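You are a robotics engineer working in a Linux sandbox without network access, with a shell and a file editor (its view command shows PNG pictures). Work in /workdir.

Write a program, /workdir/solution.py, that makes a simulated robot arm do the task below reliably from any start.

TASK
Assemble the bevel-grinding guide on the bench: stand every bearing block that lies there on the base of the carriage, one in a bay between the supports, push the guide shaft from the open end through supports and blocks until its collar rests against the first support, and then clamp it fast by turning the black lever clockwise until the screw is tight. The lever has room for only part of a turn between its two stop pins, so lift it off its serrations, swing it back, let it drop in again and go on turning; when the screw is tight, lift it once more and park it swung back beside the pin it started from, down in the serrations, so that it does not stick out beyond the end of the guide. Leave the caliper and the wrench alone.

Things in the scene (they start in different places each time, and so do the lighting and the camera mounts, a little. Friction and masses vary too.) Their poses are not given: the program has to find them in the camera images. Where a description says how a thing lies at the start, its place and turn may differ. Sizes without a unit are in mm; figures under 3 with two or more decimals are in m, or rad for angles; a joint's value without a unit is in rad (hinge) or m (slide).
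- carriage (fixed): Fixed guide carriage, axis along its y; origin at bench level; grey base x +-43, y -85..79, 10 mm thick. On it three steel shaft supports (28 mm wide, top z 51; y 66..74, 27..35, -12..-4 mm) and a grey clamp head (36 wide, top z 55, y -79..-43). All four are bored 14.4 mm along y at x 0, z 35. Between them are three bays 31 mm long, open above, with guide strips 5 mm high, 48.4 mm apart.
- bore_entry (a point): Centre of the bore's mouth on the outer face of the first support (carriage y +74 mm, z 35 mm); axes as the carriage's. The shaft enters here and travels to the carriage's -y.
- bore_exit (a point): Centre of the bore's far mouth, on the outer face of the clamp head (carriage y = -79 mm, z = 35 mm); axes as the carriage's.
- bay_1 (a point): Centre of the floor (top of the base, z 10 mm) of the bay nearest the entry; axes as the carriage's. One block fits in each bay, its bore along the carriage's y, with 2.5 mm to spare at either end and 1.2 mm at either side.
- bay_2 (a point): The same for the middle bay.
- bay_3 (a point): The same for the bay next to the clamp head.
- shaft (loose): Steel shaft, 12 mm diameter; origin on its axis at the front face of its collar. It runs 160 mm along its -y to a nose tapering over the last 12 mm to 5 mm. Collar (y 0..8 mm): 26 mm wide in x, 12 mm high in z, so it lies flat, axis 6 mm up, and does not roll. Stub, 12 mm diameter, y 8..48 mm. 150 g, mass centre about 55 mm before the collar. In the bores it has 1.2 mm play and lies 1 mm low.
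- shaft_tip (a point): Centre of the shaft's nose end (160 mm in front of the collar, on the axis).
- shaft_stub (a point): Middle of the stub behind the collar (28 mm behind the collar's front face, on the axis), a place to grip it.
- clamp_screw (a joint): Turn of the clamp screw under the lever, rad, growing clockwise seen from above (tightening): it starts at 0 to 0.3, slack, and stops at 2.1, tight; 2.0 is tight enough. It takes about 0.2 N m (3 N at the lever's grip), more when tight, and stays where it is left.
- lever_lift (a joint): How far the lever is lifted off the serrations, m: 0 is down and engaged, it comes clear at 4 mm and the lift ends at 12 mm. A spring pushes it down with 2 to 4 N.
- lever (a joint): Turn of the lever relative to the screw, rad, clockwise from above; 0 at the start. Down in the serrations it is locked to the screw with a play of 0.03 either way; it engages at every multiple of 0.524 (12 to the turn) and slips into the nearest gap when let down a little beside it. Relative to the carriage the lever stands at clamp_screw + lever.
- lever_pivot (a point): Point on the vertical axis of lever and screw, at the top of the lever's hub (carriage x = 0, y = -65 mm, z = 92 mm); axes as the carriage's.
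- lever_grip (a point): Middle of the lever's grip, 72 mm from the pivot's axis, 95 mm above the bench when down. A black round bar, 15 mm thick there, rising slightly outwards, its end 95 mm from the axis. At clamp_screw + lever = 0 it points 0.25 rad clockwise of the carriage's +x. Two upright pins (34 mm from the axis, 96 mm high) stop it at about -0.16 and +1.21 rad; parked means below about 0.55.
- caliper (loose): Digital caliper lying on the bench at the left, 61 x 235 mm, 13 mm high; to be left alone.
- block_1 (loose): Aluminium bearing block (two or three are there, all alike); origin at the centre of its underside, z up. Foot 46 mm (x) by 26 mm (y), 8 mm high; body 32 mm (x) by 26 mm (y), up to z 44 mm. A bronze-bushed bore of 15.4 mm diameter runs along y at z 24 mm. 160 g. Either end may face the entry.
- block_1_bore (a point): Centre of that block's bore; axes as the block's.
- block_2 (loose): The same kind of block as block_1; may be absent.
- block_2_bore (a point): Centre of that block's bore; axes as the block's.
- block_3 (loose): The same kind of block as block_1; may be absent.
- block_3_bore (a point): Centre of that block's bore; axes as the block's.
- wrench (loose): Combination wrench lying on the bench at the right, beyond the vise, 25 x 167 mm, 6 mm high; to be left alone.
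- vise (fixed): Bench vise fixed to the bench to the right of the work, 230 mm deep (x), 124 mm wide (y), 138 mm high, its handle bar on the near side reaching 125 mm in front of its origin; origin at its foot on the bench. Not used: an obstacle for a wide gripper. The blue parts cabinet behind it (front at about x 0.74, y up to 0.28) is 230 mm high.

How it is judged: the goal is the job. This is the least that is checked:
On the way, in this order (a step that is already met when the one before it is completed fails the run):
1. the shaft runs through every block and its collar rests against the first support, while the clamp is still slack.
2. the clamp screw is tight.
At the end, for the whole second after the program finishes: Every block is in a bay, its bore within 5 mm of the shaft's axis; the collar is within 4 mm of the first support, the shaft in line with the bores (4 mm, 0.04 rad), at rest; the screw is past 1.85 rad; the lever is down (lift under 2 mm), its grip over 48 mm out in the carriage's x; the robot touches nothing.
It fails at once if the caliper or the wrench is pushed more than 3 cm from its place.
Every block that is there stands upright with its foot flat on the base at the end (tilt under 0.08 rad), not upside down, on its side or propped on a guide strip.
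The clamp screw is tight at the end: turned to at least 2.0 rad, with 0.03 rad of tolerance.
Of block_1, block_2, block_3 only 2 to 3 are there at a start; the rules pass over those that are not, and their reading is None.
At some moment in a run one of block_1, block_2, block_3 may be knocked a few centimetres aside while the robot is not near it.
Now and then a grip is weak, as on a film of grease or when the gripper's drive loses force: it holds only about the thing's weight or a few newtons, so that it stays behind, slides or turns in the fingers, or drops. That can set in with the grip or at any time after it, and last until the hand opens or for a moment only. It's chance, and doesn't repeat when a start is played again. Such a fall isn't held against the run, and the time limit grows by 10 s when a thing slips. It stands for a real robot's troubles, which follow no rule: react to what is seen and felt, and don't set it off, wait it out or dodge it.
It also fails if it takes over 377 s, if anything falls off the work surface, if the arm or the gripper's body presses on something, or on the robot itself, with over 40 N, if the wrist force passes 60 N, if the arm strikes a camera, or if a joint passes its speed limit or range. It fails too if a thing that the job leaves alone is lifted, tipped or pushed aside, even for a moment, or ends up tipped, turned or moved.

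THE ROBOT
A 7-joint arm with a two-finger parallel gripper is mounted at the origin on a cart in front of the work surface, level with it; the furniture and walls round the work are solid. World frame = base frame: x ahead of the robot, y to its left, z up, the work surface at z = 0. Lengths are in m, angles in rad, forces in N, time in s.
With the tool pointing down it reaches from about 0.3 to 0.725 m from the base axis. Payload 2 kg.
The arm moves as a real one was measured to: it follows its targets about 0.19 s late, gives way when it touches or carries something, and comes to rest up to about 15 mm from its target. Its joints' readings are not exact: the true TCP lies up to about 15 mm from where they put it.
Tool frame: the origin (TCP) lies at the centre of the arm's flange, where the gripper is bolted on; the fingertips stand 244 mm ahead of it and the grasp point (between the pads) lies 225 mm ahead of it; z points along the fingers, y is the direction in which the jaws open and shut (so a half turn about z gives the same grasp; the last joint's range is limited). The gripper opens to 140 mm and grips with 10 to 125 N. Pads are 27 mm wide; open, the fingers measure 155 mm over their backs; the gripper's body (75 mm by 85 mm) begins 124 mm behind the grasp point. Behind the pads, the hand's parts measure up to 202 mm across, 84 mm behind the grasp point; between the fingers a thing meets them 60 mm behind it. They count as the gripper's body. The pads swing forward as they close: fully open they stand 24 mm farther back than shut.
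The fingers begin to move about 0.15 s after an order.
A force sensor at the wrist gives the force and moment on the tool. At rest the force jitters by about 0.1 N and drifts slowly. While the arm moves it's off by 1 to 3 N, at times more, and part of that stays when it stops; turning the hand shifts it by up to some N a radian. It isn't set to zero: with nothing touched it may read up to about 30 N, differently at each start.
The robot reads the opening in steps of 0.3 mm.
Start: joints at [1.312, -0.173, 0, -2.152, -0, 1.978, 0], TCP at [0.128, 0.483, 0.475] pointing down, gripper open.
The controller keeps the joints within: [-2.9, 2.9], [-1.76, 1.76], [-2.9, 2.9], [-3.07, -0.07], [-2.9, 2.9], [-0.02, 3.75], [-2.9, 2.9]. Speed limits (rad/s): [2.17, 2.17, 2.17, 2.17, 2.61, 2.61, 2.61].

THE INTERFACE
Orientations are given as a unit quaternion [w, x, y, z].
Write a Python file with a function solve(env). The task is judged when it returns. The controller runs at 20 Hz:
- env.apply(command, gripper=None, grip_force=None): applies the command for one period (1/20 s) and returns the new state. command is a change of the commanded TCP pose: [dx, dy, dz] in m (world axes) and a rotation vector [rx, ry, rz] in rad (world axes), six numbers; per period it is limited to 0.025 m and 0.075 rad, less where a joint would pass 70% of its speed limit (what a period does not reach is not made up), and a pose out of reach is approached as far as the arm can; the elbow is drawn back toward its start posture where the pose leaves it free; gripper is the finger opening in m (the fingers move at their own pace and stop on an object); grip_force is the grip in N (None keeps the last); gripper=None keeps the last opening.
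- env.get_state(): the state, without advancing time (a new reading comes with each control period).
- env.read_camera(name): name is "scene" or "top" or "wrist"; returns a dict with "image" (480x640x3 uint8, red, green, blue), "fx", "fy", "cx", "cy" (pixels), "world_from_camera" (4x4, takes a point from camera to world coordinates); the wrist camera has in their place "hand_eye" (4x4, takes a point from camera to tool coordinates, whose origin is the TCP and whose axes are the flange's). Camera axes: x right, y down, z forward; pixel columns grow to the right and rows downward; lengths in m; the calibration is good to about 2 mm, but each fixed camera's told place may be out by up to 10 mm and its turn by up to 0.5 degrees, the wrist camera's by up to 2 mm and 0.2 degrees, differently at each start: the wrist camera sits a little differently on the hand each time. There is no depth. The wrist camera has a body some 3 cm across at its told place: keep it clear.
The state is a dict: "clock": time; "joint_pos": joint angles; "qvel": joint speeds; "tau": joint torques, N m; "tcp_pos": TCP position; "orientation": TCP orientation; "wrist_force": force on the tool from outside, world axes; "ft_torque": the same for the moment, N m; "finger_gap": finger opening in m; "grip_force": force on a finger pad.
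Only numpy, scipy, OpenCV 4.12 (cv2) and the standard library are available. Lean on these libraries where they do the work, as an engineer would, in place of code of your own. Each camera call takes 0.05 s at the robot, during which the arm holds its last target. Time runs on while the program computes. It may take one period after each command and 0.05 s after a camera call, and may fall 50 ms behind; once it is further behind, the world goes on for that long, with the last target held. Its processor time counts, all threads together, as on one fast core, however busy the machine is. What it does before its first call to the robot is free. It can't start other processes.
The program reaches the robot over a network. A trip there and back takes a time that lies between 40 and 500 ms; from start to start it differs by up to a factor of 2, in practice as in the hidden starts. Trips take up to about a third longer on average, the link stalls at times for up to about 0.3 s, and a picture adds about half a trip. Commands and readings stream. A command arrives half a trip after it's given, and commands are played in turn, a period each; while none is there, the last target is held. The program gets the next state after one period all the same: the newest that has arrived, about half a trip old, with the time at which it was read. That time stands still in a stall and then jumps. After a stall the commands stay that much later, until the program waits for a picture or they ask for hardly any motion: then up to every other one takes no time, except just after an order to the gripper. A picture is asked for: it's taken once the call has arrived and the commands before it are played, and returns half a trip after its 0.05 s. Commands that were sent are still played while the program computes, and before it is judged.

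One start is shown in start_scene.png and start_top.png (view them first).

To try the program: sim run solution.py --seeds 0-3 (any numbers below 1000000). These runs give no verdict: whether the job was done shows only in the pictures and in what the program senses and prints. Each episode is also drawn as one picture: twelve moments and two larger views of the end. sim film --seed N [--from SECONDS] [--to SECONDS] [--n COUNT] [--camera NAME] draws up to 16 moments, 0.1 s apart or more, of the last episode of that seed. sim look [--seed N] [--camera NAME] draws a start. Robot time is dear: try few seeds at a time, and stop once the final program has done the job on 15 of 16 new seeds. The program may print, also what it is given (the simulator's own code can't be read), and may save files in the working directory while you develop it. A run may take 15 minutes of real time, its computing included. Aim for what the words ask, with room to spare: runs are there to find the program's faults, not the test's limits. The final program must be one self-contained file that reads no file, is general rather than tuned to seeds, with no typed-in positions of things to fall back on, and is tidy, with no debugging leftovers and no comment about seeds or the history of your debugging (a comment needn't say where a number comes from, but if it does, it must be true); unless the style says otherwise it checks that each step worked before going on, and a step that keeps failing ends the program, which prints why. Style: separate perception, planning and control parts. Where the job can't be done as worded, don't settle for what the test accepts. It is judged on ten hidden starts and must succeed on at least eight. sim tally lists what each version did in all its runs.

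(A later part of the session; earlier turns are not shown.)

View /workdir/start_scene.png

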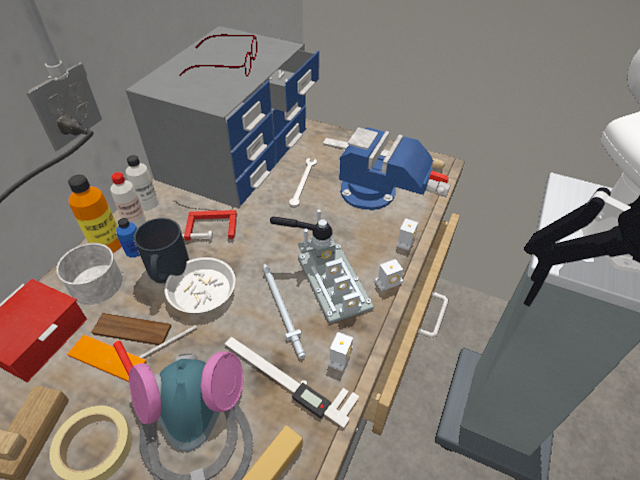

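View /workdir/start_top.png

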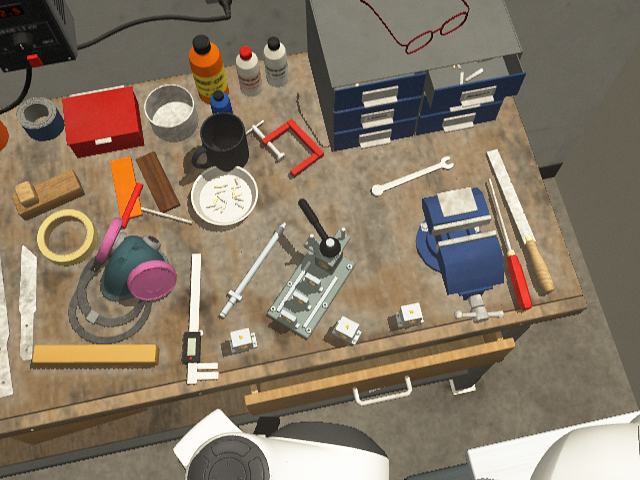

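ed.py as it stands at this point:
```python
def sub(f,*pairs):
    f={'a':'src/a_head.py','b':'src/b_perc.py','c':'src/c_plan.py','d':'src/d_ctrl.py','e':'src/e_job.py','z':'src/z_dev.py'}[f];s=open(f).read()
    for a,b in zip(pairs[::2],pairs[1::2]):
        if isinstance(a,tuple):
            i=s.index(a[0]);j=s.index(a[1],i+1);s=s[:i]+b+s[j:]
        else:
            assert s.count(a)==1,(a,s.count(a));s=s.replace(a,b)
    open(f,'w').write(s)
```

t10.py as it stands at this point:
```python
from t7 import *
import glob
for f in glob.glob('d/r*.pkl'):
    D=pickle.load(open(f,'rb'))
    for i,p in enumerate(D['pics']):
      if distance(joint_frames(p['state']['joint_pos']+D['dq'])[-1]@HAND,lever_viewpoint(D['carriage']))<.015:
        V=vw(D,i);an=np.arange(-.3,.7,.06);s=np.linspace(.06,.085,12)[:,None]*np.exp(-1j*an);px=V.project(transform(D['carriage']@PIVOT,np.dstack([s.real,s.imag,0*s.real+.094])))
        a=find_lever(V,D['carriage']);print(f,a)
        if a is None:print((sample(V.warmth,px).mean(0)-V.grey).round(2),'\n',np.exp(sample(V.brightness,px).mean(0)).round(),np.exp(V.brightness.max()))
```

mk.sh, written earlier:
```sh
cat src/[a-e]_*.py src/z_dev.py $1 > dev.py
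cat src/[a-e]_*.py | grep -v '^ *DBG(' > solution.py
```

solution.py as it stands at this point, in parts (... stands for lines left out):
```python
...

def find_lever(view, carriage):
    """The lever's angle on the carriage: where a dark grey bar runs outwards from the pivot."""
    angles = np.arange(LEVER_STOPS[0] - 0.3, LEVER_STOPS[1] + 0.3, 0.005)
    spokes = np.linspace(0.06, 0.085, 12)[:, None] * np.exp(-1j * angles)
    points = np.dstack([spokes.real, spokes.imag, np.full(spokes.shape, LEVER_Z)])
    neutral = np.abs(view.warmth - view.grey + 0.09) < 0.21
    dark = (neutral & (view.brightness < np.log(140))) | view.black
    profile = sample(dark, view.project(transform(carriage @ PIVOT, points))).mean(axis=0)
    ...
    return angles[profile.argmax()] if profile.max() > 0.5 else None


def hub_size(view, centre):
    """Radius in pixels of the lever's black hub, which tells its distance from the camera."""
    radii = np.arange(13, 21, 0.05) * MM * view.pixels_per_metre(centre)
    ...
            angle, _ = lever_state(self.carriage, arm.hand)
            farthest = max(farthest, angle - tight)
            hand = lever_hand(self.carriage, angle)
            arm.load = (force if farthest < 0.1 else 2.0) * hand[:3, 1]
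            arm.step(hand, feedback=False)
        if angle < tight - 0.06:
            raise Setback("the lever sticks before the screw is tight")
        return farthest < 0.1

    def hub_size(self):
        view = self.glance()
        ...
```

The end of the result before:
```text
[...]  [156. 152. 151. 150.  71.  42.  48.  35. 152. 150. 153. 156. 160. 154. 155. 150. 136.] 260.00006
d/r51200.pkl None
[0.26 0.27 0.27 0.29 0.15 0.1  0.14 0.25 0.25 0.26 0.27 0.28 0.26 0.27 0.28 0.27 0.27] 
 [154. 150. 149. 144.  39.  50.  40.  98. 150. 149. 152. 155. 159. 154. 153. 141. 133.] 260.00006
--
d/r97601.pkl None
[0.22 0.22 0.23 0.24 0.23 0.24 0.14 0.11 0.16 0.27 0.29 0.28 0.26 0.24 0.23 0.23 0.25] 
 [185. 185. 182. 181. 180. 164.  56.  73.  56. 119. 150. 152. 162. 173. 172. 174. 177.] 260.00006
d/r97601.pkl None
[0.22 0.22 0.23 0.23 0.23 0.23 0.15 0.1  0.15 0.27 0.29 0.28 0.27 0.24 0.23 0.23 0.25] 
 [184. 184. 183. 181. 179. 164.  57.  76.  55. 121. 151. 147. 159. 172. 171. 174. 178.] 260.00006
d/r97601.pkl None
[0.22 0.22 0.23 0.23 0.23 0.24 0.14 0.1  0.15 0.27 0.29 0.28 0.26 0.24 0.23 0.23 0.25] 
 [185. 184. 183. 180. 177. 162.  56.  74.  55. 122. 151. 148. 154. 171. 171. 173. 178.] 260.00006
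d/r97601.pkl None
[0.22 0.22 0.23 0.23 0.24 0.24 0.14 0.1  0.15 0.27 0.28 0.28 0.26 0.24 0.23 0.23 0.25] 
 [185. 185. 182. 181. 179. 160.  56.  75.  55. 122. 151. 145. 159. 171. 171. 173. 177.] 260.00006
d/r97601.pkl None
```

```bash
cd /workdir; python3 - <<'E'
from ed import sub
sub('b',('    neutral = np.abs','def hub_size'),'''    unlike = view.brightness + 5 * np.clip(np.abs(view.warmth - view.grey), 0.1, 0.35)
    profile = sample(unlike, view.project(transform(carriage @ PIVOT, points))).mean(axis=0)
    profile = ndimage.uniform_filter1d(profile, 41)
    DBG("lever", np.median(profile) - profile.min(), profile[abs(angles - angles[profile.argmin()]) > .2].min() - profile.min())
    return angles[profile.argmin()] if profile.min() < np.median(profile) - 0.4 else None


''','LEVER_STOPS[0] - 0.3, LEVER_STOPS[1] + 0.3','LEVER_STOPS[0] - 0.2, LEVER_STOPS[1] + 0.2')
sub('e','farthest < 0.1 else','farthest < 0.09 else','return farthest < 0.1','return farthest < 0.09')
E
sh mk.sh; python3 t10.py | paste - - ; cat solution.py | awk 'length>100{print FILENAME": "FNR}'; sed -n '/^# Planning/,$p' solution.py
```

```bash
cd /workdir; sed -n '/^class Job/,$p' solution.py
```

```text
      0.0 lever 1.8158 1.6938	d/r26631.pkl 0.16000000000000048
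      0.0 lever 1.7961 1.6512	d/r26631.pkl 0.015000000000000346
      0.0 lever 2.3995 2.0866	d/r90277.pkl 0.0750000000000004
      0.0 lever 2.3906 2.068	d/r90277.pkl 0.010000000000000342
      0.0 lever 2.1912 1.9466	d/r33827.pkl 0.23500000000000054
      0.0 lever 2.29 2.1265	d/r33827.pkl 0.010000000000000342
      0.0 lever 2.3164 2.198	d/r60922.pkl 0.14000000000000046
      0.0 lever 2.2965 2.1903	d/r60922.pkl 0.010000000000000342
      0.0 lever 1.5227 1.2275	d/r51200.pkl 0.04500000000000037
      0.0 lever 1.518 1.2244	d/r51200.pkl 0.010000000000000342
      0.0 lever 1.6027 1.4781	d/r31595.pkl 0.10000000000000042
      0.0 lever 1.4913 1.3924	d/r31595.pkl 0.0050000000000003375
      0.0 lever 2.2396 1.8437	d/r57755.pkl 0.060000000000000386
      0.0 lever 2.1914 1.8448	d/r57755.pkl 0.0050000000000003375
      0.0 lever 1.4699 1.428	d/r97601.pkl 0.12500000000000044
      0.0 lever 1.4762 1.4307	d/r97601.pkl 0.12500000000000044
      0.0 lever 1.486 1.4378	d/r97601.pkl 0.12500000000000044
      0.0 lever 1.4933 1.4487	d/r97601.pkl 0.12500000000000044
      0.0 lever 1.4747 1.43	d/r97601.pkl 0.12500000000000044
      0.0 lever 1.596 1.267	d/r58861.pkl 0.2900000000000006
      0.0 lever 1.7115 1.381	d/r58861.pkl 0.0050000000000003375
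      0.0 lever 2.4234 2.3365	d/r21059.pkl 0.15000000000000047
      0.0 lever 2.4031 2.2723	d/r21059.pkl 0.010000000000000342
      0.0 lever 2.1461 1.8754	d/r44414.pkl 0.2900000000000006
      0.0 lever 2.3639 1.9985	d/r44414.pkl 0.010000000000000342
-: 375
-: 578
-: 1359
# Planning
# ======================================================================================

TRAVEL_Z = 0.17  # height of the grasp point at which the fingers clear lever and vise
CARRY_Z = 0.064  # height of a block's underside at which it clears the supports and other blocks
VIEW_REACH = 0.735
LEVER_RADIUS = 64 * MM
VISE = [box((35, 190), (-110, 4), (0, 140)), box((-4, 35), (-110, 4), (0, 130)),
        box((-48, 0), (-110, 4), (0, 110)), box((50, 140), (0, 14), (0, 28))]

# `grasp` is the hand's pose in the frame of the thing; `goal` is where the thing is to go.
Transfer = namedtuple("Transfer", "grasp width opening goal")


def bearing_of(frame):
    return np.arctan2(frame[1, 3], frame[0, 3])


def twist(hand):
    """The hand's yaw, on the branch that the last joint can reach."""
    return bearing_of(hand) + wrap(yaw_of(hand) - bearing_of(hand))


def straight_path(start, goal):
    """A function from 0..1 to the poses between two hand poses; also its length and its angle."""
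    spin = np.r_[np.zeros(5), twist(goal) - twist(start)]
    rest = difference(goal, displaced(start, spin))
    return (lambda u: displaced(displaced(start, u * spin), u * rest),
            norm(rest[:3]), norm(rest[3:] + spin[3:]))


def at_height(frame, height):
    return raised(frame, height - frame[2, 3])


def viewpoint(target, yaw, height=TRAVEL_Z, lean=(0.0, 0.0)):
    """Hand pose from which the wrist camera sees the target clear of the fingers."""
    hand = pose(*target[:2], 0, yaw) @ turned(*lean) @ pose(0.04, 0, height) @ DOWN
    flange = (hand @ inv(HAND))[:2, 3]
    return pose(*flange * min(VIEW_REACH / norm(flange) - 1, 0)) @ hand


def viewpoints_around(target):
    """Views of the target from either side and from the robot's side."""
    yaw = np.arctan2(target[1], target[0]) + np.pi / 2
    return [viewpoint(target, yaw, TRAVEL_Z + 0.015, lean)
            for lean in ((0, -0.22), (0, 0.28), (-0.3, 0))]


def calibration_viewpoints(carriage):
    """Views of the carriage that differ enough to tell the arm's errors from the camera's."""
    centre, bearing = carriage[:3, 3], bearing_of(carriage)
    return [viewpoint(centre, bearing + turn, height, lean) for turn, height, lean in (
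        (1.5, 0.21, (0, 0)), (1.5, 0.15, (0, 0.3)), (0.7, 0.16, (-0.3, -0.15)),
        (-0.3, 0.22, (0.25, 0)), (-1.2, 0.15, (0, 0)),
        (-1.0, 0.18, (0, -0.25)), (0.0, 0.16, (-0.2, 0)), (1.0, 0.18, (0.2, 0)))]


def reachable(hand):
    """Whether the arm can take the hand there with room to spare in every joint."""
    bearing = bearing_of(hand)
    joints = np.array([bearing, 0.3, 0, -2.0, 0, 2.3, bearing - twist(hand)])
    for _ in range(10):
        flange, jacobian = flange_and_jacobian(joints)
        miss = difference(hand @ inv(HAND), flange)
        jacobian[:, 2] = 0
        joints += np.clip(np.linalg.pinv(jacobian) @ miss, -0.4, 0.4)
    inside = np.all((joints > JOINT_RANGE[0] + 0.2) & (joints < JOINT_RANGE[1] - 0.2))
    return norm(miss) < MM and inside and joints[3] < -0.85


@functools.cache
def hand_points(opening):
    """Points that fill the fingers, their links, the gripper's body, the camera and the wrist."""
    def fill(x, y, z, step):
        return box(*(np.linspace(a, b, int(abs(b - a) / step) + 2) for a, b in (x, y, z)))

    half = opening / 2 / MM
    side = np.vstack([fill((-13.5, 13.5), (half, half + 8), (-45, 19), 6),
                      fill((-20, 20), (half, half + 14), (-124, -45), 12),
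                      fill((-14, 14), (half + 14, half + 32), (-95, -55), 10),
                      fill((-14, 14), (40, 57), (-130, -95), 12),
                      fill((-14, 14), (40, 64), (-170, -130), 14),
                      fill((-38, 38), (0, 43), (-225, -124), 20),
                      fill((-55, 55), (0, 55), (-340, -225), 30)])
    return np.vstack([side, side * [1, -1, 1], fill((-92, -48), (-36, 8), (-227, -183), 22)])


def clearance(points, obstacles):
    """Least distance from the points to the bench and to the parts' bounding boxes."""
    least = points[:, 2].min() + 0.01  # fingertips may come close to the bench
    for shape, frame in obstacles:
        local = transform(inv(frame), points)
        for part in shape:
            outside = local - np.clip(local, part.min(axis=0), part.max(axis=0))
            least = min(least, np.sqrt(np.sum(outside ** 2, axis=1).min()))
    return least


def block_grasps(block, goal, leans):
    """Grasps across a block that come from above both where it is and where it is to go."""
    for quarter, lean, aside in itertools.product(range(4), leans, (0, -1.5 * MM, 1.5 * MM)):
        if lean and aside:
            continue
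        height = 28 * MM if quarter % 2 and abs(lean) > 1.2 else BLOCK_CENTRE[2]
        grasp = pose(0, 0, height, quarter * np.pi / 2) @ turned(ry=lean) @ DOWN
        if max((frame @ grasp)[2, 2] for frame in (block, goal)) > -np.cos(0.96):
            continue
        width = 32 * MM if quarter % 2 else 26 * MM
        pads = box((-13.5, 13.5), (-width / 2 / MM, width / 2 / MM), (-19, 19))
        for back in np.arange(14, 29, 2) * MM:
            held = grasp @ pose(aside, 0, -back)
            off_bench = all(transform(f @ held, pads)[:, 2].min() > 4 * MM for f in (block, goal))
            off_foot = quarter % 2 == 0 or transform(held, pads)[:, 2].min() > 13 * MM
            if off_bench and off_foot:
                yield from (Transfer(held, width, width + spare * MM, goal) for spare in (13, 7))
                break


def easiest_transfer(block, goals, leans, obstacles, goal_obstacles, least_width=0.0):
    """Of the transfers with room for the hand at both ends, the one that leans and turns least."""
    def effort(transfer):
        start, end = block @ transfer.grasp, transfer.goal @ transfer.grasp
        turning = abs(twist(end) - twist(start)) + 0.5 * abs(twist(start) - bearing_of(start))
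        leaning = 30 * max(start[2, 2], end[2, 2]) - 4 * end[0, 2]
        off_centre = abs(transfer.grasp[:2, 3] @ transfer.grasp[:2, 0])
        spare = transfer.opening - transfer.width
        return turning + leaning + 100 * off_centre - 1000 * spare

    verdicts = {}

    def fits(hand, opening, things):
        key = hand.tobytes(), opening
        if key not in verdicts:
            room = clearance(transform(hand, hand_points(opening)), things)
            verdicts[key] = room > 0.7 * MM and reachable(hand)
        return verdicts[key]

    transfers = [transfer for goal in goals for yaw in (0, np.pi)
                 for transfer in block_grasps(block, goal @ pose(yaw=yaw), leans)
                 if transfer.width > least_width]
    return next((transfer for transfer in sorted(transfers, key=effort)
                 if fits(block @ transfer.grasp, transfer.opening, obstacles)
                 and fits(transfer.goal @ transfer.grasp, transfer.width + 0.014, goal_obstacles)),
                None)


def plan_into_bay(block, bay, obstacles):
    """A transfer straight into the bay, where the fingers only fit on the block's sides."""
    return easiest_transfer(block, [bay], [0.0], obstacles, [], least_width=0.03)


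def block_viewpoint(block, carriage):
    """A view of the block with the hand already turned the way it is likely to grip it."""
    standing = pose(*transform(block, BLOCK_CENTRE)[:2], 0, yaw_of(block))
    transfer = plan_into_bay(standing, carriage @ BAYS[1], [])
    return viewpoint(standing[:3, 3], yaw_of(standing @ transfer.grasp if transfer else carriage))


def plan_regrasp(block, spots, bay, obstacles):
    """A transfer to a spot from which the block can go into the bay, or else a step towards it."""
    leans = np.radians([*range(-180, 180, 15), -51, 51])
    upright = [pose(*spot, 0, yaw) for spot in spots for yaw in full_turn(8)[:4]]
    choices = [[goal for goal in upright if plan_into_bay(goal, bay, obstacles)]]
    # A lying block is best righted with its top to the left of the robot, where there is room.
    for top_bearings in ([2.4], full_turn(8)):
        choices.append([pose(*spot, 0, bearing - np.arctan2(stance[1, 2], stance[0, 2])) @ stance
                        for spot, bearing, stance
                        in itertools.product(spots, top_bearings, (ON_BORE_FACE, ON_SIDE))])
    transfers = (easiest_transfer(block, goals, leans, obstacles, obstacles) for goals in choices)
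    return next(filter(None, transfers), None)


def lowest_lift(block, goal, grasp, obstacles):
    """The least lift at which block and hand get to the goal: a block that falls far bounces."""
    corners = transform(inv(grasp), box((-23, 0, 23), (-13, 0, 13), (0, 22, 44)))
    points = np.vstack([hand_points(0.032), corners])
    for lift in (0.015, 0.03, 0.06):
        path, _, _ = straight_path(raised(block, lift) @ grasp, raised(goal, lift) @ grasp)
        swept = np.vstack([transform(path(u), points) for u in np.linspace(0.1, 0.9, 12)])
        if swept[:, 2].min() > 0.01 and clearance(swept, obstacles) > 5 * MM:
            return lift
    return 0.075


def free_spots(bench, obstacles, count=2):
    """The roomiest places within the hull of points that are known to lie on the bench."""
    low, high = bench.min(axis=0), bench.max(axis=0)
    grid = np.mgrid[low[0]:high[0]:0.015, low[1]:high[1]:0.015].reshape(2, -1).T
    grid = grid[Delaunay(bench).find_simplex(grid) >= 0]
    room = [min(norm(np.clip(local, part.min(axis=0), part.max(axis=0)) - local)
                for shape, frame in obstacles for local in [transform(inv(frame), [*spot, 0.01])]
                for part in shape) for spot in grid]
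    return grid[np.argsort(room)[::-1][:count]]


def block_route(block, bay, carriage):
    """Poses that take a lifted block over its bay, from the side if the clamp is in the way."""
    over = at_height(bay, CARRY_Z + 8 * MM)
    x, y, _ = transform(inv(carriage), block[:3, 3])
    if y < 0 and abs(x) > 0.06:
        return [displaced(over, np.r_[np.sign(x) * 0.065 * carriage[:3, 0], 0, 0, 0]), over]
    return [over]


def shaft_in_bores(carriage, depth):
    """The shaft's pose with its nose `depth` past the entry."""
    return carriage @ pose(0, ENTRY_Y + SHAFT_LENGTH - depth, BORE_Z - 0.5 * MM)


def shaft_nose(carriage, shaft):
    return transform(inv(carriage) @ shaft, [0, -SHAFT_LENGTH, 0])


def shaft_depth(carriage, shaft):
    """How far the shaft's nose is past the entry; zero if it is not in the bores."""
    x, y, z = shaft_nose(carriage, shaft)
    return max(ENTRY_Y - y, 0) if abs(x) < 6 * MM and abs(z - BORE_Z) < 10 * MM else 0


def plan_shaft_grasp(shaft, obstacles):
    """Grasp and opening near the shaft's balance point, with the camera over its nose."""
    for along, opening in itertools.product(np.arange(0, 36, 12), (30, 24, 19)):
        grasp = pose(0, SHAFT_BALANCE + along * MM, FINGERTIP - 5 * MM, np.pi / 2) @ DOWN
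        if clearance(transform(shaft @ grasp, hand_points(opening * MM)), obstacles) > 2 * MM:
            return grasp, opening * MM
    raise Failure("there is no room to grip the shaft")


def shaft_route(shaft, carriage):
    """Poses that lift the shaft, take it back past the supports and in front of the entry."""
    ready = shaft_in_bores(carriage, -12 * MM)
    x, y, z = shaft_nose(carriage, shaft)
    height = max(BORE_Z, max(z, shaft[2, 3]) + 0.015)
    route = [raised(shaft, height - max(z, shaft[2, 3]))]
    if y < ENTRY_Y:
        route.append(at_height(ready @ pose(x=np.sign(x) * 0.04), height))
    return route + [ready]


def shaft_pusher(shaft, gap=0.0, lift=0.0):
    """The hand's pose with the side of its shut fingers `gap` behind the shaft's end."""
    return shaft @ pose(0, STUB_END + PAD_HALF_WIDTH + gap, 6 * MM + lift, np.pi / 2) @ DOWN


def lever_viewpoint(carriage):
    """A view of the lever's whole swing, with the fingers higher than the parts cabinet."""
    return at_height(lever_hand(carriage, 0.4), 0.235)


def lever_hand(carriage, angle, lift=0.0):
    """The hand's pose on the lever's grip."""
    grip = pose(LEVER_RADIUS, 0, LEVER_Z + 3 * MM + lift)
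    return carriage @ PIVOT @ pose(yaw=-angle) @ grip @ DOWN


def lever_state(carriage, hand):
    """The angle and lift of the lever that is held by the hand."""
    x, y, z = transform(inv(carriage @ PIVOT), hand[:3, 3])
    return -np.arctan2(y, x), z - lever_hand(carriage, 0)[2, 3]


# ======================================================================================
# Control
# ======================================================================================

class Setback(Exception):
    """A step went wrong in a way that another try may mend."""


class Arm:
    """Makes the hand follow a reference pose in calibrated coordinates.

    The arm is a soft spring to its target and its joints stick, so the target is led by the
    torque that friction and load take, and an integrator removes what is left.
    """

    # Stiffness, and the half width and middle of each joint's friction band, from logged motions.
    JOINT_STIFFNESS = np.diag([40.0, 30, 50, 25, 35, 25, 10])
    TOOL_STIFFNESS = np.diag([400.0, 400, 400, 15, 15, 15])
    FRICTION = np.array([0.70, 1.05, 0.52, 0.80, 0.81, 0.83, 0.35])
    FRICTION_MIDDLE = np.array([0.55, -0.55, 0.42, 0.10, 0.03, -0.10, 0.06])
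    ELBOW_RETURN = 0.038
    SPEED_LIMIT = np.array([2.17] * 4 + [2.61] * 3)
    DEAD_BAND = np.array([1, 1, 1, 1.5, 4, 4, 10]) * 1e-4
< truncated lines 314-694 >
...        near_start = distance(held, block) < 0.02 and block[2, 3] < 2 * MM
                spot = block[:2, 3] if near_start else free_spots(self.bench, obstacles)[0]
                self.set_down(held, pose(*spot, 0, yaw_of(held)), grasp)
            raise
        finally:
            self.loose[0] = self.arm.hand @ inv(grasp)
        self.let_go()
        if direct:
            self.mark_seated(index)
        else:
            self.report("block set down for a better grip")

    def locate_block(self):
        """Measure the next block from close by. Returns None if it has fallen into a bay."""
        for last_try in (False, True):
            place = transform(self.loose[0], BLOCK_CENTRE)
            view = self.look(block_viewpoint(self.loose[0], self.carriage), 0.09)
            if self.update_loose(view, place):
                return self.loose[0]
            place = transform(self.loose[0], BLOCK_CENTRE)
            views = self.look_around(place)
            for index in set(range(len(BAYS))) - set(self.filled):
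                if block_is_seated(views, self.carriage @ BAYS[index]):
                    self.mark_seated(index)
                    return None
            if self.update_tumbled(views, place):
                return self.loose[0]
            if not last_try:
                self.loose[0] = self.search_block(place)
        raise Failure("a block is no longer to be found on the bench")

    def update_loose(self, view, place):
        """Match the upright blocks in the view to the loose ones; says if the next is among them."""
        seen = [block for block in find_blocks(view, place, 0.1, self.fixtures())
                if stands_as_seen(view, block)]
        moves = np.array([[min(distance(old, new), 0.12) for new in seen] for old in self.loose])
        pairs = {old: new for old, new in zip(*linear_sum_assignment(np.sqrt(moves)))
                 if moves[old, new] < 0.12}
        for old, new in pairs.items():
            if moves[old, new] > 0.015:
                self.report(f"a block has moved by {moves[old, new] / MM:.0f} mm")
            self.loose[old] = seen[new]
        return 0 in pairs

    def update_tumbled(self, views, place):
        """Look for the next block in any attitude, at brass that nothing else accounts for."""
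        others = [*self.loose[1:], *(self.carriage @ BAYS[index] for index in self.filled)]
        mouths = transform(self.carriage, BORE_MOUTHS)
        anchors = [point for point in brass_points(views, place)
                   if norm((point - place)[:2]) < 0.1
                   and norm(mouths - point, axis=1).min() > 7 * MM
                   and all(norm(transform(b, BLOCK_CENTRE) - point) > 0.027 for b in others)]
        guesses = resting_guesses(views, place, self.known())
        score, block = find_tumbled_block(views, anchors[:6], guesses)
        if score > 0.4:
            self.loose[0] = block
        return score > 0.4

    def search_block(self, place):
        """Where the top camera shows the block that was last known at `place`."""
        top = self.look_from_above()
        known = self.known()
        before = block_guesses(self.top, place, 0.2, known)
        guesses = find_blocks(top, place, 0.2, known) + [
            guess for guess in block_guesses(top, place, 0.2, known)
            if all(distance(guess, old) > 0.01 for old in before)]
        return min(guesses, key=lambda guess: norm(guess[:3, 3] - place), default=self.loose[0])

    def set_down(self, block, goal, grasp):
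        """Put the held block on the bench, feeling for it in case the block has slid."""
        arm = self.arm
        if norm(np.delete(difference(goal, block), 2)) > 0.02:
            lift = lowest_lift(block, goal, grasp, self.obstacles())
            over = raised(goal, lift) @ grasp
            height = max(over[2, 3], arm.reference[2, 3] + 0.015)
            arm.move(at_height(arm.reference, height), 0.06, load=BLOCK_WEIGHT * UP)
            arm.move(at_height(over, height), 0.08)
        arm.settle(2 * MM, 1.0)
        arm.touch_down(raised(goal, -2 * MM) @ grasp)

    def block_sag(self, nipple):
        """How far the held block has slid down, by where its nipple now appears."""
        view, hand = self.glance(), self.arm.hand
        pixel = find_nipple(view, transform(hand, nipple), 12 * MM)
        sags = np.arange(-3, 24, 0.25) * MM
        track = view.project(transform(hand, nipple + np.outer(sags, UP)))
        if pixel is None or norm(track - pixel, axis=1).min() > 3:
            raise Setback("the block has turned in the fingers")
        return sags[norm(track - pixel, axis=1).argmin()]

    def carry_into_bay(self, block, grasp, goal):
        arm = self.arm
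        view = self.glance()
        expected = transform(arm.hand @ inv(grasp), NIPPLE)
        pixel = find_nipple(view, expected, 6 * MM)
        if pixel is None:
            raise Setback("the block is not where it should be in the fingers")
        nipple = transform(inv(arm.hand), view.on_plane(pixel, expected[2]))
        grasp = pose(*(NIPPLE - transform(grasp, nipple))) @ grasp

        arm.check_grip()
        arm.move(raised(block, 0.012) @ grasp, 0.03, load=BLOCK_WEIGHT * UP)
        arm.wait(0.3)
        if self.block_sag(nipple) > 3 * MM:
            raise Setback("the block slides in the fingers")
        arm.check_grip()
        arm.move(at_height(block, max(CARRY_Z, block[2, 3] + 0.015)) @ grasp, 0.08)
        for waypoint in block_route(block, goal, self.carriage):
            arm.move(waypoint @ grasp, 0.1, limit=12)
        arm.wait(0.3)
        sag = self.block_sag(nipple)
        arm.move(raised(goal, 46 * MM + sag) @ grasp, 0.015, limit=6)
        arm.settle(0.8 * MM, 4.0)
        # A block that comes down on a guide strip is tried again a little to one side.
        for aside in np.array([0, 1.4, -1.4, 2.8, -2.8]) * MM:
            hand = raised(goal, sag) @ pose(x=aside) @ grasp
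            arm.move(raised(hand, 8 * MM), 0.022, limit=12 if aside else 6)
            arm.settle(0.5 * MM)
            arm.move(raised(hand, -2 * MM), 0.012, limit=9)
            arm.wait(0.5)
            sag = self.block_sag(nipple)
            height = (inv(goal) @ arm.hand @ inv(grasp))[2, 3] - sag
            arm.give_way()
            if height < 2.5 * MM:
                return
        raise Setback("the block does not reach the floor of the bay")

    # ---- shaft

    def insert_shaft(self):
        self.locate_shaft()
        if shaft_depth(self.carriage, self.shaft) < 0.06:
            self.start_shaft()
        self.push_shaft()
        self.report("shaft home")

    def locate_shaft(self):
        place = transform(self.shaft, [0, SHAFT_BALANCE, 0])
        view = self.look(viewpoint(place, yaw_of(self.shaft) + np.pi / 2), 0.09)
        score, shaft = fit_outline([view], SHAFT, self.shaft, reaches=WIDE_SEARCH)
        if min(score, outline_score([view], SHAFT_TAIL, shaft)) < 0.85 or shaft[2, 3] > 6.5 * MM:
            views = [view, *self.look_around(place, 2)]
            score, shaft = find_dropped_shaft(views, shaft, self.carriage)
        if score < 0.6:
            self.shaft = find_shaft(self.look_from_above(), self.carriage)
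            raise Setback("the shaft is not where it was last known to be")
        lying = max(shaft[2, 3], shaft_nose(self.carriage, shaft)[2]) < 9 * MM
        self.shaft = pose(*shaft[:2, 3], 6 * MM, yaw_of(shaft)) if lying else shaft

    def start_shaft(self):
        """Pick the shaft up and lead it as far into the bores as the fingers allow."""
        arm, carriage, source = self.arm, self.carriage, self.shaft
        obstacles = [each for each in self.obstacles() if each[0] is not SHAFT]
        grasp = self.pick(source, *plan_shaft_grasp(source, obstacles), 12 * MM)
        depth = shaft_depth(carriage, source)
        trail = []
        try:
            if depth:
                arm.move(shaft_in_bores(carriage, depth) @ grasp, 0.02, load=SHAFT_WEIGHT * UP)
            else:
                lifted, *route = shaft_route(source, carriage)
                arm.move(lifted @ grasp, 0.04, load=SHAFT_WEIGHT * UP)
                trail.append(lifted)
                self.check_held_shaft(grasp)
                for waypoint in route:
                    arm.move(waypoint @ grasp, 0.08, limit=8)
                    trail.append(waypoint)
                arm.move(shaft_in_bores(carriage, -4 * MM) @ grasp, 0.02, limit=8)
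                arm.settle(1.5 * MM)
            deepest = SHAFT_LENGTH + grasp[1, 3] - PAD_HALF_WIDTH - 5 * MM
            arm.move(shaft_in_bores(carriage, deepest) @ grasp, 0.025, limit=10)
            arm.settle(1.5 * MM, 1.0)
        except Setback:
            if arm.held_width and trail:
                for waypoint in reversed(trail):
                    arm.move(waypoint @ grasp, 0.05)
                arm.settle(2 * MM, 1.0)
                arm.touch_down(source @ grasp)
            raise
        finally:
            self.shaft = arm.hand @ inv(grasp)
        self.let_go()

    def check_held_shaft(self, grasp):
        view = self.glance()
        self.arm.check_grip()
        held = self.arm.hand @ inv(grasp)
        score, seen = fit_outline([view], SHAFT, held)
        shift = shaft_nose(held, seen) - shaft_nose(held, held)
        if score < 0.6 or norm(shift) > 2 * MM:
            raise Setback("the shaft has moved in the fingers")

    def measure_shaft_tail(self):
        """Update the pose of the shaft in the bores from a view of its collar and stub."""
        self.arm.wait(0.3)
        depth = ENTRY_Y - shaft_nose(self.carriage, self.shaft)[1]
        expected = raised(shaft_in_bores(self.carriage, depth), -MM)
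        score, seen = fit_outline([self.glance()], SHAFT_TAIL, expected, [0, 1], WIDE_SEARCH)
        if score < 0.55:
            raise Setback("the shaft's end is not where it should be")
        self.shaft = seen

    def push_shaft(self):
        """Push the shaft home by its end with the shut fingers."""
        arm = self.arm
        home = shaft_in_bores(self.carriage, SHAFT_LENGTH)
        arm.open(0.0)
        arm.move(shaft_pusher(self.shaft, 0.01, 0.04))
        self.measure_shaft_tail()
        arm.move(shaft_pusher(self.shaft, 0.008), 0.04, limit=8)
        arm.settle(1.5 * MM, 1.5)
        try:
            arm.move(shaft_pusher(home), 0.025, limit=18)
            arm.press(-8.0 * self.carriage[:3, 1])
        finally:
            gap = (inv(shaft_pusher(home)) @ arm.hand)[0, 3]
            self.shaft = home @ pose(y=gap)
            arm.move(shaft_pusher(self.shaft, 0.012), 0.04, limit=45)
        arm.move(shaft_pusher(self.shaft, 0.012, 0.05))
        self.measure_shaft_tail()
        gap = (inv(home) @ self.shaft)[1, 3]
        if gap > 1.5 * MM:
            raise Setback(f"the collar is {gap / MM:.1f} mm short of the support")

    # ---- lever

    def see_lever(self):
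        angle = find_lever(self.look(lever_viewpoint(self.carriage)), self.carriage)
        if angle is None:
            raise Setback("the lever is not to be seen")
        return angle

    def clamp(self):
        """Ratchet until the lever, swung back to its first pin, resists a firm push."""
        arm, last = self.arm, LEVER_STOPS[1] - 0.07
        angle = self.see_lever()
        self.pick(lever_hand(self.carriage, angle), pose(), 36 * MM, 15 * MM)
        hub = self.hub_size()
        # `tight` is the least lever angle at which the screw may turn out to be tight.
        tight = SCREW_TIGHT + LEVER_PLAY
        if self.lever_lifted:
            tight -= NOTCH * int((tight - angle + 0.12) / NOTCH)
        for _ in range(12):
            self.swing(min(tight, last), push=3.0)
            if tight < last:
                if not self.screw_holds(tight):
                    tight += NOTCH
                    continue
                if tight < NOTCH / 2:
                    break
            tight -= self.ratchet_back(hub)
        else:
            raise Setback("the screw does not get tight")
        self.swing(tight - LEVER_PLAY)
        _, lift = lever_state(self.carriage, arm.hand)
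        self.let_go()
        angle = self.see_lever()
        if abs(angle - tight) > 0.12 or lift > 2 * MM:
            raise Setback("the lever is not parked")
        self.report(f"screw tight, lever parked at {angle:.2f} rad")

    def screw_holds(self, tight):
        """Lean on the lever with four times the running force, going along if it yields."""
        arm = self.arm
        farthest = 0.0
        for force in np.r_[np.linspace(3, 12, 15), np.full(35, 12.0), np.full(16, 2.0)]:
            angle, _ = lever_state(self.carriage, arm.hand)
            farthest = max(farthest, angle - tight)
            hand = lever_hand(self.carriage, angle)
            arm.load = (force if farthest < 0.09 else 2.0) * hand[:3, 1]
            arm.step(hand, feedback=False)
        if angle < tight - 0.06:
            raise Setback("the lever sticks before the screw is tight")
        return farthest < 0.09

    def hub_size(self):
        view = self.glance()
        _, lift = lever_state(self.carriage, self.arm.hand)
        return hub_size(view, transform(self.carriage @ PIVOT, [0, 0, HUB_Z + lift]))

    def swing(self, goal, lift=0.0, push=0.0):
        """Take the held lever round to an angle, pushing it clockwise with `push` newtons."""
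        arm = self.arm
        start, _ = lever_state(self.carriage, arm.reference)
        upward = arm.load[2] * UP

        def path(u):
            hand = lever_hand(self.carriage, start + u * (goal - start), lift)
            arm.load = upward + push * hand[:3, 1]
            return hand

        arm.follow(path, 0.3 + abs(goal - start) / 0.35, limit=20)
        arm.settle(1.2 * MM, 1.5)

    def ratchet_back(self, hub):
        """Lift the lever, swing it back by whole notches and let it in; returns the angle gained.

        While the lever goes with the hand, its hub keeps the size `hub` in the wrist camera.
        """
        arm = self.arm
        angle = lever_state(self.carriage, arm.hand)[0] - LEVER_PLAY
        back = NOTCH * int((angle - LEVER_STOPS[0] - 0.04) / NOTCH)
        self.swing(angle)
        arm.move(lever_hand(self.carriage, angle, 10 * MM), 0.015, load=3.5 * UP)
        arm.settle(1.5 * MM)
        size = self.hub_size()
        if lever_state(self.carriage, arm.hand)[1] < 7 * MM or size < 0.978 * hub:
            raise Setback("the lever did not come up")
        self.lever_lifted = True
        self.swing(angle - back, 10 * MM)
        size = self.hub_size()
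        if size < 0.978 * hub:
            raise Setback("the lever slid down on the way back")
        arm.move(lever_hand(self.carriage, angle - back), 0.015, load=np.zeros(3))
        arm.settle(1.2 * MM, 1.0)
        return back


def solve(env):
    cv2.setNumThreads(1)
    job = Job(env)
    try:
        job.run()
    except (Failure, Setback) as reason:
        job.report(f"stopped: {reason}")
```

```text
class Job:
    def __init__(self, env):
        self.arm = Arm(env)
        self.home = self.arm.hand
        self.calibration = self.top = None
        self.shaft = self.vise = self.bench = None
        self.loose = []   # last known poses of the blocks that are not in a bay
        self.filled = []  # indices of the bays that hold a block
        self.lever_lifted = False

    @property
    def carriage(self):
        return self.calibration.carriage

    def report(self, text):
        print(f"{self.arm.state['clock']:6.1f} s  {text}")

    def run(self):
        self.survey()
        self.seat_blocks()
        self.persist("inserting the shaft", self.insert_shaft)
        self.persist("clamping", self.clamp)
        self.report("done")

    def persist(self, name, step, tries=5):
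        for _ in range(tries):
            try:
                return step()
            except Setback as setback:
                reason = setback
                self.report(f"{name}: {reason}")
                self.let_go()
        raise Failure(f"{name} failed {tries} times, at last because {reason}")

    # ---- looking

    def glance(self):
        return self.calibration.view(*self.arm.wrist_picture())

    def look(self, hand, opening=0.14):
        """Take a wrist picture from the hand pose, and improve the calibration with it."""
        arm = self.arm
        arm.rise()
        arm.move(hand)
        arm.open(opening)
        arm.wait(0.3, feedback=False)
        view = self.calibration.learn(*arm.wrist_picture())
        arm.recalibrate(self.calibration.joint_offsets)
        return view

    def look_around(self, point, count=3):
        return [self.look(hand, 0.09) for hand in viewpoints_around(point)[:count]]

    def look_from_above(self):
        """A picture from the top camera with the arm out of its way."""
        self.arm.rise()
        self.arm.move(self.home)
        self.arm.wait(0.4)
        return View(self.arm.picture("top"), self.top.camera, self.top.grey)

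    def survey(self):
        picture = self.arm.picture("top")
        self.top = top = View(picture, picture["world_from_camera"])
        self.calibration = Calibration(find_carriage(top))
        for hand in calibration_viewpoints(self.carriage):
            self.look(hand)
            if len(self.calibration.observations) == 5:
                break
        if len(self.calibration.observations) < 4 or self.calibration.misfit > 2:
            raise Failure("the screws of the carriage could not be measured")
        top.camera = pose(*difference(self.carriage, self.calibration.guess)[:3]) @ top.camera
        self.vise = find_vise(top)
        self.shaft = find_shaft(top, self.carriage)
        self.loose = find_blocks(top, self.carriage[:3, 3], 0.28, self.fixtures())
        if not 2 <= len(self.loose) <= 3:
            raise Failure(f"{len(self.loose)} blocks are to be seen, not two or three")
        self.loose.sort(key=lambda block: block[0, 3])  # those nearest the bench's edge first
        self.bench = np.array([frame[:2, 3] for frame in (*self.loose, self.shaft, self.carriage)])
        self.report(f"found {len(self.loose)} blocks")

    def fixtures(self):
        seated = [(BLOCK, self.carriage @ BAYS[index]) for index in self.filled]
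        return [(CARRIAGE, self.carriage), (SHAFT, self.shaft), *seated]

    def known(self):
        """The things whose places are known, other than the block whose turn it is."""
        return [*self.fixtures(), *((BLOCK, block) for block in self.loose[1:])]

    def obstacles(self):
        return [*self.known(), ([LEVER_SPACE], self.carriage), (VISE, self.vise)]

    # ---- gripping

    def pick(self, thing, grasp, opening, width):
        """Grip a thing; returns the hand's pose in its frame, given that the pads centre it."""
        arm, hand = self.arm, thing @ grasp
        arm.open(opening)
        near = hand @ pose(z=-0.04)
        arm.move(at_height(near, TRAVEL_Z))
        arm.move(near, 0.12, limit=15)
        arm.settle(2 * MM, 1.5)
        arm.move(hand, 0.035, limit=8)
        arm.settle(0.8 * MM, 2.0)
        if distance(arm.hand, hand) > 4 * MM:
            arm.give_way()
            raise Setback("the fingers did not get round it")
        arm.grip(width, 50)
        miss = difference(inv(hand) @ arm.hand, pose())
        return grasp @ displaced(pose(), miss * [1, 0, 1, 0, 1, 0])

    def let_go(self):
        """Open a little and draw the fingers back."""
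        arm = self.arm
        arm.release(arm.opening or arm.state["finger_gap"] + 14 * MM)
        arm.move(arm.reference @ pose(z=-0.04), 0.06, limit=45)

    # ---- blocks

    def seat_blocks(self):
        for _ in range(12):
            self.persist("seating a block", self.move_block)
            if not self.loose and self.bays_are_in_order():
                return
        raise Failure("the blocks do not get into their bays")

    def bays_are_in_order(self):
        """Inspect the filled bays; a block that does not stand properly counts as loose again."""
        views = self.look_around(transform(self.carriage, BAYS[1][:3, 3]), 2)
        for index in list(self.filled):
            if not block_is_seated(views, self.carriage @ BAYS[index]):
                self.report(f"the block in bay {index + 1} is out of place")
                self.filled.remove(index)
                self.loose.append(self.carriage @ BAYS[index])
        return not self.loose

    def mark_seated(self, index):
        self.loose.pop(0)
        self.filled.append(index)
        self.report(f"block in bay {index + 1}")

    def postpone(self, reason):
        self.loose.append(self.loose.pop(0))
        raise Setback(reason)

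    def free_bay(self):
        """The first empty bay on which no other block has fallen."""
        for index in sorted(set(range(len(BAYS))) - set(self.filled)):
            into_bay = inv(self.carriage @ BAYS[index])
            others = [transform(into_bay @ block, BLOCK_CENTRE) for block in self.loose[1:]]
            if all(abs(x) > 0.05 or abs(y) > 0.03 for x, y, _ in others):
                return index
        return self.postpone("another block lies on its bay")

    def move_block(self):
        """Take the next block into a bay or, if it cannot be gripped for that, to a free spot."""
        block = self.locate_block()
        if block is None:
            return
        index = self.free_bay()
        bay, obstacles = self.carriage @ BAYS[index], self.obstacles()
        transfer = plan_into_bay(block, bay, obstacles)
        direct = transfer is not None
        if not direct:
            transfer = plan_regrasp(block, free_spots(self.bench, obstacles), bay, obstacles)
        if transfer is None:
            self.postpone("there is no room to grip it")
        grasp = self.pick(block, transfer.grasp, transfer.opening, transfer.width)
        try:
            if direct:
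                self.carry_into_bay(block, grasp, transfer.goal)
            else:
                self.set_down(block, transfer.goal, grasp)
        except Setback:
            if self.arm.held_width:
                held = self.arm.reference @ inv(grasp)
                near_start = distance(held, block) < 0.02 and block[2, 3] < 2 * MM
                spot = block[:2, 3] if near_start else free_spots(self.bench, obstacles)[0]
                self.set_down(held, pose(*spot, 0, yaw_of(held)), grasp)
            raise
        finally:
            self.loose[0] = self.arm.hand @ inv(grasp)
        self.let_go()
        if direct:
            self.mark_seated(index)
        else:
            self.report("block set down for a better grip")

    def locate_block(self):
        """Measure the next block from close by. Returns None if it has fallen into a bay."""
        for last_try in (False, True):
            place = transform(self.loose[0], BLOCK_CENTRE)
            view = self.look(block_viewpoint(self.loose[0], self.carriage), 0.09)
            if self.update_loose(view, place):
                return self.loose[0]
            place = transform(self.loose[0], BLOCK_CENTRE)
            views = self.look_around(place)
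            for index in set(range(len(BAYS))) - set(self.filled):
                if block_is_seated(views, self.carriage @ BAYS[index]):
                    self.mark_seated(index)
                    return None
            if self.update_tumbled(views, place):
                return self.loose[0]
            if not last_try:
                self.loose[0] = self.search_block(place)
        raise Failure("a block is no longer to be found on the bench")

    def update_loose(self, view, place):
        """Match the upright blocks in the view to the loose ones; says if the next is among them."""
        seen = [block for block in find_blocks(view, place, 0.1, self.fixtures())
                if stands_as_seen(view, block)]
        moves = np.array([[min(distance(old, new), 0.12) for new in seen] for old in self.loose])
        pairs = {old: new for old, new in zip(*linear_sum_assignment(np.sqrt(moves)))
                 if moves[old, new] < 0.12}
        for old, new in pairs.items():
            if moves[old, new] > 0.015:
                self.report(f"a block has moved by {moves[old, new] / MM:.0f} mm")
            self.loose[old] = seen[new]
        return 0 in pairs

    def update_tumbled(self, views, place):
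        """Look for the next block in any attitude, at brass that nothing else accounts for."""
        others = [*self.loose[1:], *(self.carriage @ BAYS[index] for index in self.filled)]
        mouths = transform(self.carriage, BORE_MOUTHS)
        anchors = [point for point in brass_points(views, place)
                   if norm((point - place)[:2]) < 0.1
                   and norm(mouths - point, axis=1).min() > 7 * MM
                   and all(norm(transform(b, BLOCK_CENTRE) - point) > 0.027 for b in others)]
        guesses = resting_guesses(views, place, self.known())
        score, block = find_tumbled_block(views, anchors[:6], guesses)
        if score > 0.4:
            self.loose[0] = block
        return score > 0.4

    def search_block(self, place):
        """Where the top camera shows the block that was last known at `place`."""
        top = self.look_from_above()
        known = self.known()
        before = block_guesses(self.top, place, 0.2, known)
        guesses = find_blocks(top, place, 0.2, known) + [
            guess for guess in block_guesses(top, place, 0.2, known)
            if all(distance(guess, old) > 0.01 for old in before)]
        return min(guesses, key=lambda guess: norm(guess[:3, 3] - place), default=self.loose[0])

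    def set_down(self, block, goal, grasp):
        """Put the held block on the bench, feeling for it in case the block has slid."""
        arm = self.arm
        if norm(np.delete(difference(goal, block), 2)) > 0.02:
            lift = lowest_lift(block, goal, grasp, self.obstacles())
            over = raised(goal, lift) @ grasp
            height = max(over[2, 3], arm.reference[2, 3] + 0.015)
            arm.move(at_height(arm.reference, height), 0.06, load=BLOCK_WEIGHT * UP)
            arm.move(at_height(over, height), 0.08)
        arm.settle(2 * MM, 1.0)
        arm.touch_down(raised(goal, -2 * MM) @ grasp)

    def block_sag(self, nipple):
        """How far the held block has slid down, by where its nipple now appears."""
        view, hand = self.glance(), self.arm.hand
        pixel = find_nipple(view, transform(hand, nipple), 12 * MM)
        sags = np.arange(-3, 24, 0.25) * MM
        track = view.project(transform(hand, nipple + np.outer(sags, UP)))
        if pixel is None or norm(track - pixel, axis=1).min() > 3:
            raise Setback("the block has turned in the fingers")
        return sags[norm(track - pixel, axis=1).argmin()]

    def carry_into_bay(self, block, grasp, goal):
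        arm = self.arm
        view = self.glance()
        expected = transform(arm.hand @ inv(grasp), NIPPLE)
        pixel = find_nipple(view, expected, 6 * MM)
        if pixel is None:
            raise Setback("the block is not where it should be in the fingers")
        nipple = transform(inv(arm.hand), view.on_plane(pixel, expected[2]))
        grasp = pose(*(NIPPLE - transform(grasp, nipple))) @ grasp

        arm.check_grip()
        arm.move(raised(block, 0.012) @ grasp, 0.03, load=BLOCK_WEIGHT * UP)
        arm.wait(0.3)
        if self.block_sag(nipple) > 3 * MM:
            raise Setback("the block slides in the fingers")
        arm.check_grip()
        arm.move(at_height(block, max(CARRY_Z, block[2, 3] + 0.015)) @ grasp, 0.08)
        for waypoint in block_route(block, goal, self.carriage):
            arm.move(waypoint @ grasp, 0.1, limit=12)
        arm.wait(0.3)
        sag = self.block_sag(nipple)
        arm.move(raised(goal, 46 * MM + sag) @ grasp, 0.015, limit=6)
        arm.settle(0.8 * MM, 4.0)
        # A block that comes down on a guide strip is tried again a little to one side.
        for aside in np.array([0, 1.4, -1.4, 2.8, -2.8]) * MM:
            hand = raised(goal, sag) @ pose(x=aside) @ grasp
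            arm.move(raised(hand, 8 * MM), 0.022, limit=12 if aside else 6)
            arm.settle(0.5 * MM)
            arm.move(raised(hand, -2 * MM), 0.012, limit=9)
            arm.wait(0.5)
            sag = self.block_sag(nipple)
            height = (inv(goal) @ arm.hand @ inv(grasp))[2, 3] - sag
            arm.give_way()
            if height < 2.5 * MM:
                return
        raise Setback("the block does not reach the floor of the bay")

    # ---- shaft

    def insert_shaft(self):
        self.locate_shaft()
        if shaft_depth(self.carriage, self.shaft) < 0.06:
            self.start_shaft()
        self.push_shaft()
        self.report("shaft home")

    def locate_shaft(self):
        place = transform(self.shaft, [0, SHAFT_BALANCE, 0])
        view = self.look(viewpoint(place, yaw_of(self.shaft) + np.pi / 2), 0.09)
        score, shaft = fit_outline([view], SHAFT, self.shaft, reaches=WIDE_SEARCH)
        if min(score, outline_score([view], SHAFT_TAIL, shaft)) < 0.85 or shaft[2, 3] > 6.5 * MM:
            views = [view, *self.look_around(place, 2)]
            score, shaft = find_dropped_shaft(views, shaft, self.carriage)
        if score < 0.6:
            self.shaft = find_shaft(self.look_from_above(), self.carriage)
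            raise Setback("the shaft is not where it was last known to be")
        lying = max(shaft[2, 3], shaft_nose(self.carriage, shaft)[2]) < 9 * MM
        self.shaft = pose(*shaft[:2, 3], 6 * MM, yaw_of(shaft)) if lying else shaft

    def start_shaft(self):
        """Pick the shaft up and lead it as far into the bores as the fingers allow."""
        arm, carriage, source = self.arm, self.carriage, self.shaft
        obstacles = [each for each in self.obstacles() if each[0] is not SHAFT]
        grasp = self.pick(source, *plan_shaft_grasp(source, obstacles), 12 * MM)
        depth = shaft_depth(carriage, source)
        trail = []
        try:
            if depth:
                arm.move(shaft_in_bores(carriage, depth) @ grasp, 0.02, load=SHAFT_WEIGHT * UP)
            else:
                lifted, *route = shaft_route(source, carriage)
                arm.move(lifted @ grasp, 0.04, load=SHAFT_WEIGHT * UP)
                trail.append(lifted)
                self.check_held_shaft(grasp)
                for waypoint in route:
                    arm.move(waypoint @ grasp, 0.08, limit=8)
                    trail.append(waypoint)
                arm.move(shaft_in_bores(carriage, -4 * MM) @ grasp, 0.02, limit=8)
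                arm.settle(1.5 * MM)
            deepest = SHAFT_LENGTH + grasp[1, 3] - PAD_HALF_WIDTH - 5 * MM
            arm.move(shaft_in_bores(carriage, deepest) @ grasp, 0.025, limit=10)
            arm.settle(1.5 * MM, 1.0)
        except Setback:
            if arm.held_width and trail:
                for waypoint in reversed(trail):
                    arm.move(waypoint @ grasp, 0.05)
                arm.settle(2 * MM, 1.0)
                arm.touch_down(source @ grasp)
            raise
        finally:
            self.shaft = arm.hand @ inv(grasp)
        self.let_go()

    def check_held_shaft(self, grasp):
        view = self.glance()
        self.arm.check_grip()
        held = self.arm.hand @ inv(grasp)
        score, seen = fit_outline([view], SHAFT, held)
        shift = shaft_nose(held, seen) - shaft_nose(held, held)
        if score < 0.6 or norm(shift) > 2 * MM:
            raise Setback("the shaft has moved in the fingers")

    def measure_shaft_tail(self):
        """Update the pose of the shaft in the bores from a view of its collar and stub."""
        self.arm.wait(0.3)
        depth = ENTRY_Y - shaft_nose(self.carriage, self.shaft)[1]
        expected = raised(shaft_in_bores(self.carriage, depth), -MM)
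        score, seen = fit_outline([self.glance()], SHAFT_TAIL, expected, [0, 1], WIDE_SEARCH)
        if score < 0.55:
            raise Setback("the shaft's end is not where it should be")
        self.shaft = seen

    def push_shaft(self):
        """Push the shaft home by its end with the shut fingers."""
        arm = self.arm
        home = shaft_in_bores(self.carriage, SHAFT_LENGTH)
        arm.open(0.0)
        arm.move(shaft_pusher(self.shaft, 0.01, 0.04))
        self.measure_shaft_tail()
        arm.move(shaft_pusher(self.shaft, 0.008), 0.04, limit=8)
        arm.settle(1.5 * MM, 1.5)
        try:
            arm.move(shaft_pusher(home), 0.025, limit=18)
            arm.press(-8.0 * self.carriage[:3, 1])
        finally:
            gap = (inv(shaft_pusher(home)) @ arm.hand)[0, 3]
            self.shaft = home @ pose(y=gap)
            arm.move(shaft_pusher(self.shaft, 0.012), 0.04, limit=45)
        arm.move(shaft_pusher(self.shaft, 0.012, 0.05))
        self.measure_shaft_tail()
        gap = (inv(home) @ self.shaft)[1, 3]
        if gap > 1.5 * MM:
            raise Setback(f"the collar is {gap / MM:.1f} mm short of the support")

    # ---- lever

    def see_lever(self):
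        angle = find_lever(self.look(lever_viewpoint(self.carriage)), self.carriage)
        if angle is None:
            raise Setback("the lever is not to be seen")
        return angle

    def clamp(self):
        """Ratchet until the lever, swung back to its first pin, resists a firm push."""
        arm, last = self.arm, LEVER_STOPS[1] - 0.07
        angle = self.see_lever()
        self.pick(lever_hand(self.carriage, angle), pose(), 36 * MM, 15 * MM)
        hub = self.hub_size()
        # `tight` is the least lever angle at which the screw may turn out to be tight.
        tight = SCREW_TIGHT + LEVER_PLAY
        if self.lever_lifted:
            tight -= NOTCH * int((tight - angle + 0.12) / NOTCH)
        for _ in range(12):
            self.swing(min(tight, last), push=3.0)
            if tight < last:
                if not self.screw_holds(tight):
                    tight += NOTCH
                    continue
                if tight < NOTCH / 2:
                    break
            tight -= self.ratchet_back(hub)
        else:
            raise Setback("the screw does not get tight")
        self.swing(tight - LEVER_PLAY)
        _, lift = lever_state(self.carriage, arm.hand)
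        self.let_go()
        angle = self.see_lever()
        if abs(angle - tight) > 0.12 or lift > 2 * MM:
            raise Setback("the lever is not parked")
        self.report(f"screw tight, lever parked at {angle:.2f} rad")

    def screw_holds(self, tight):
        """Lean on the lever with four times the running force, going along if it yields."""
        arm = self.arm
        farthest = 0.0
        for force in np.r_[np.linspace(3, 12, 15), np.full(35, 12.0), np.full(16, 2.0)]:
            angle, _ = lever_state(self.carriage, arm.hand)
            farthest = max(farthest, angle - tight)
            hand = lever_hand(self.carriage, angle)
            arm.load = (force if farthest < 0.09 else 2.0) * hand[:3, 1]
            arm.step(hand, feedback=False)
        if angle < tight - 0.06:
            raise Setback("the lever sticks before the screw is tight")
        return farthest < 0.09

    def hub_size(self):
        view = self.glance()
        _, lift = lever_state(self.carriage, self.arm.hand)
        return hub_size(view, transform(self.carriage @ PIVOT, [0, 0, HUB_Z + lift]))

    def swing(self, goal, lift=0.0, push=0.0):
        """Take the held lever round to an angle, pushing it clockwise with `push` newtons."""
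        arm = self.arm
        start, _ = lever_state(self.carriage, arm.reference)
        upward = arm.load[2] * UP

        def path(u):
            hand = lever_hand(self.carriage, start + u * (goal - start), lift)
            arm.load = upward + push * hand[:3, 1]
            return hand

        arm.follow(path, 0.3 + abs(goal - start) / 0.35, limit=20)
        arm.settle(1.2 * MM, 1.5)

    def ratchet_back(self, hub):
        """Lift the lever, swing it back by whole notches and let it in; returns the angle gained.

        While the lever goes with the hand, its hub keeps the size `hub` in the wrist camera.
        """
        arm = self.arm
        angle = lever_state(self.carriage, arm.hand)[0] - LEVER_PLAY
        back = NOTCH * int((angle - LEVER_STOPS[0] - 0.04) / NOTCH)
        self.swing(angle)
        arm.move(lever_hand(self.carriage, angle, 10 * MM), 0.015, load=3.5 * UP)
        arm.settle(1.5 * MM)
        size = self.hub_size()
        if lever_state(self.carriage, arm.hand)[1] < 7 * MM or size < 0.978 * hub:
            raise Setback("the lever did not come up")
        self.lever_lifted = True
        self.swing(angle - back, 10 * MM)
        size = self.hub_size()
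        if size < 0.978 * hub:
            raise Setback("the lever slid down on the way back")
        arm.move(lever_hand(self.carriage, angle - back), 0.015, load=np.zeros(3))
        arm.settle(1.2 * MM, 1.0)
        return back


def solve(env):
    cv2.setNumThreads(1)
    job = Job(env)
    try:
        job.run()
    except (Failure, Setback) as reason:
        job.report(f"stopped: {reason}")
```

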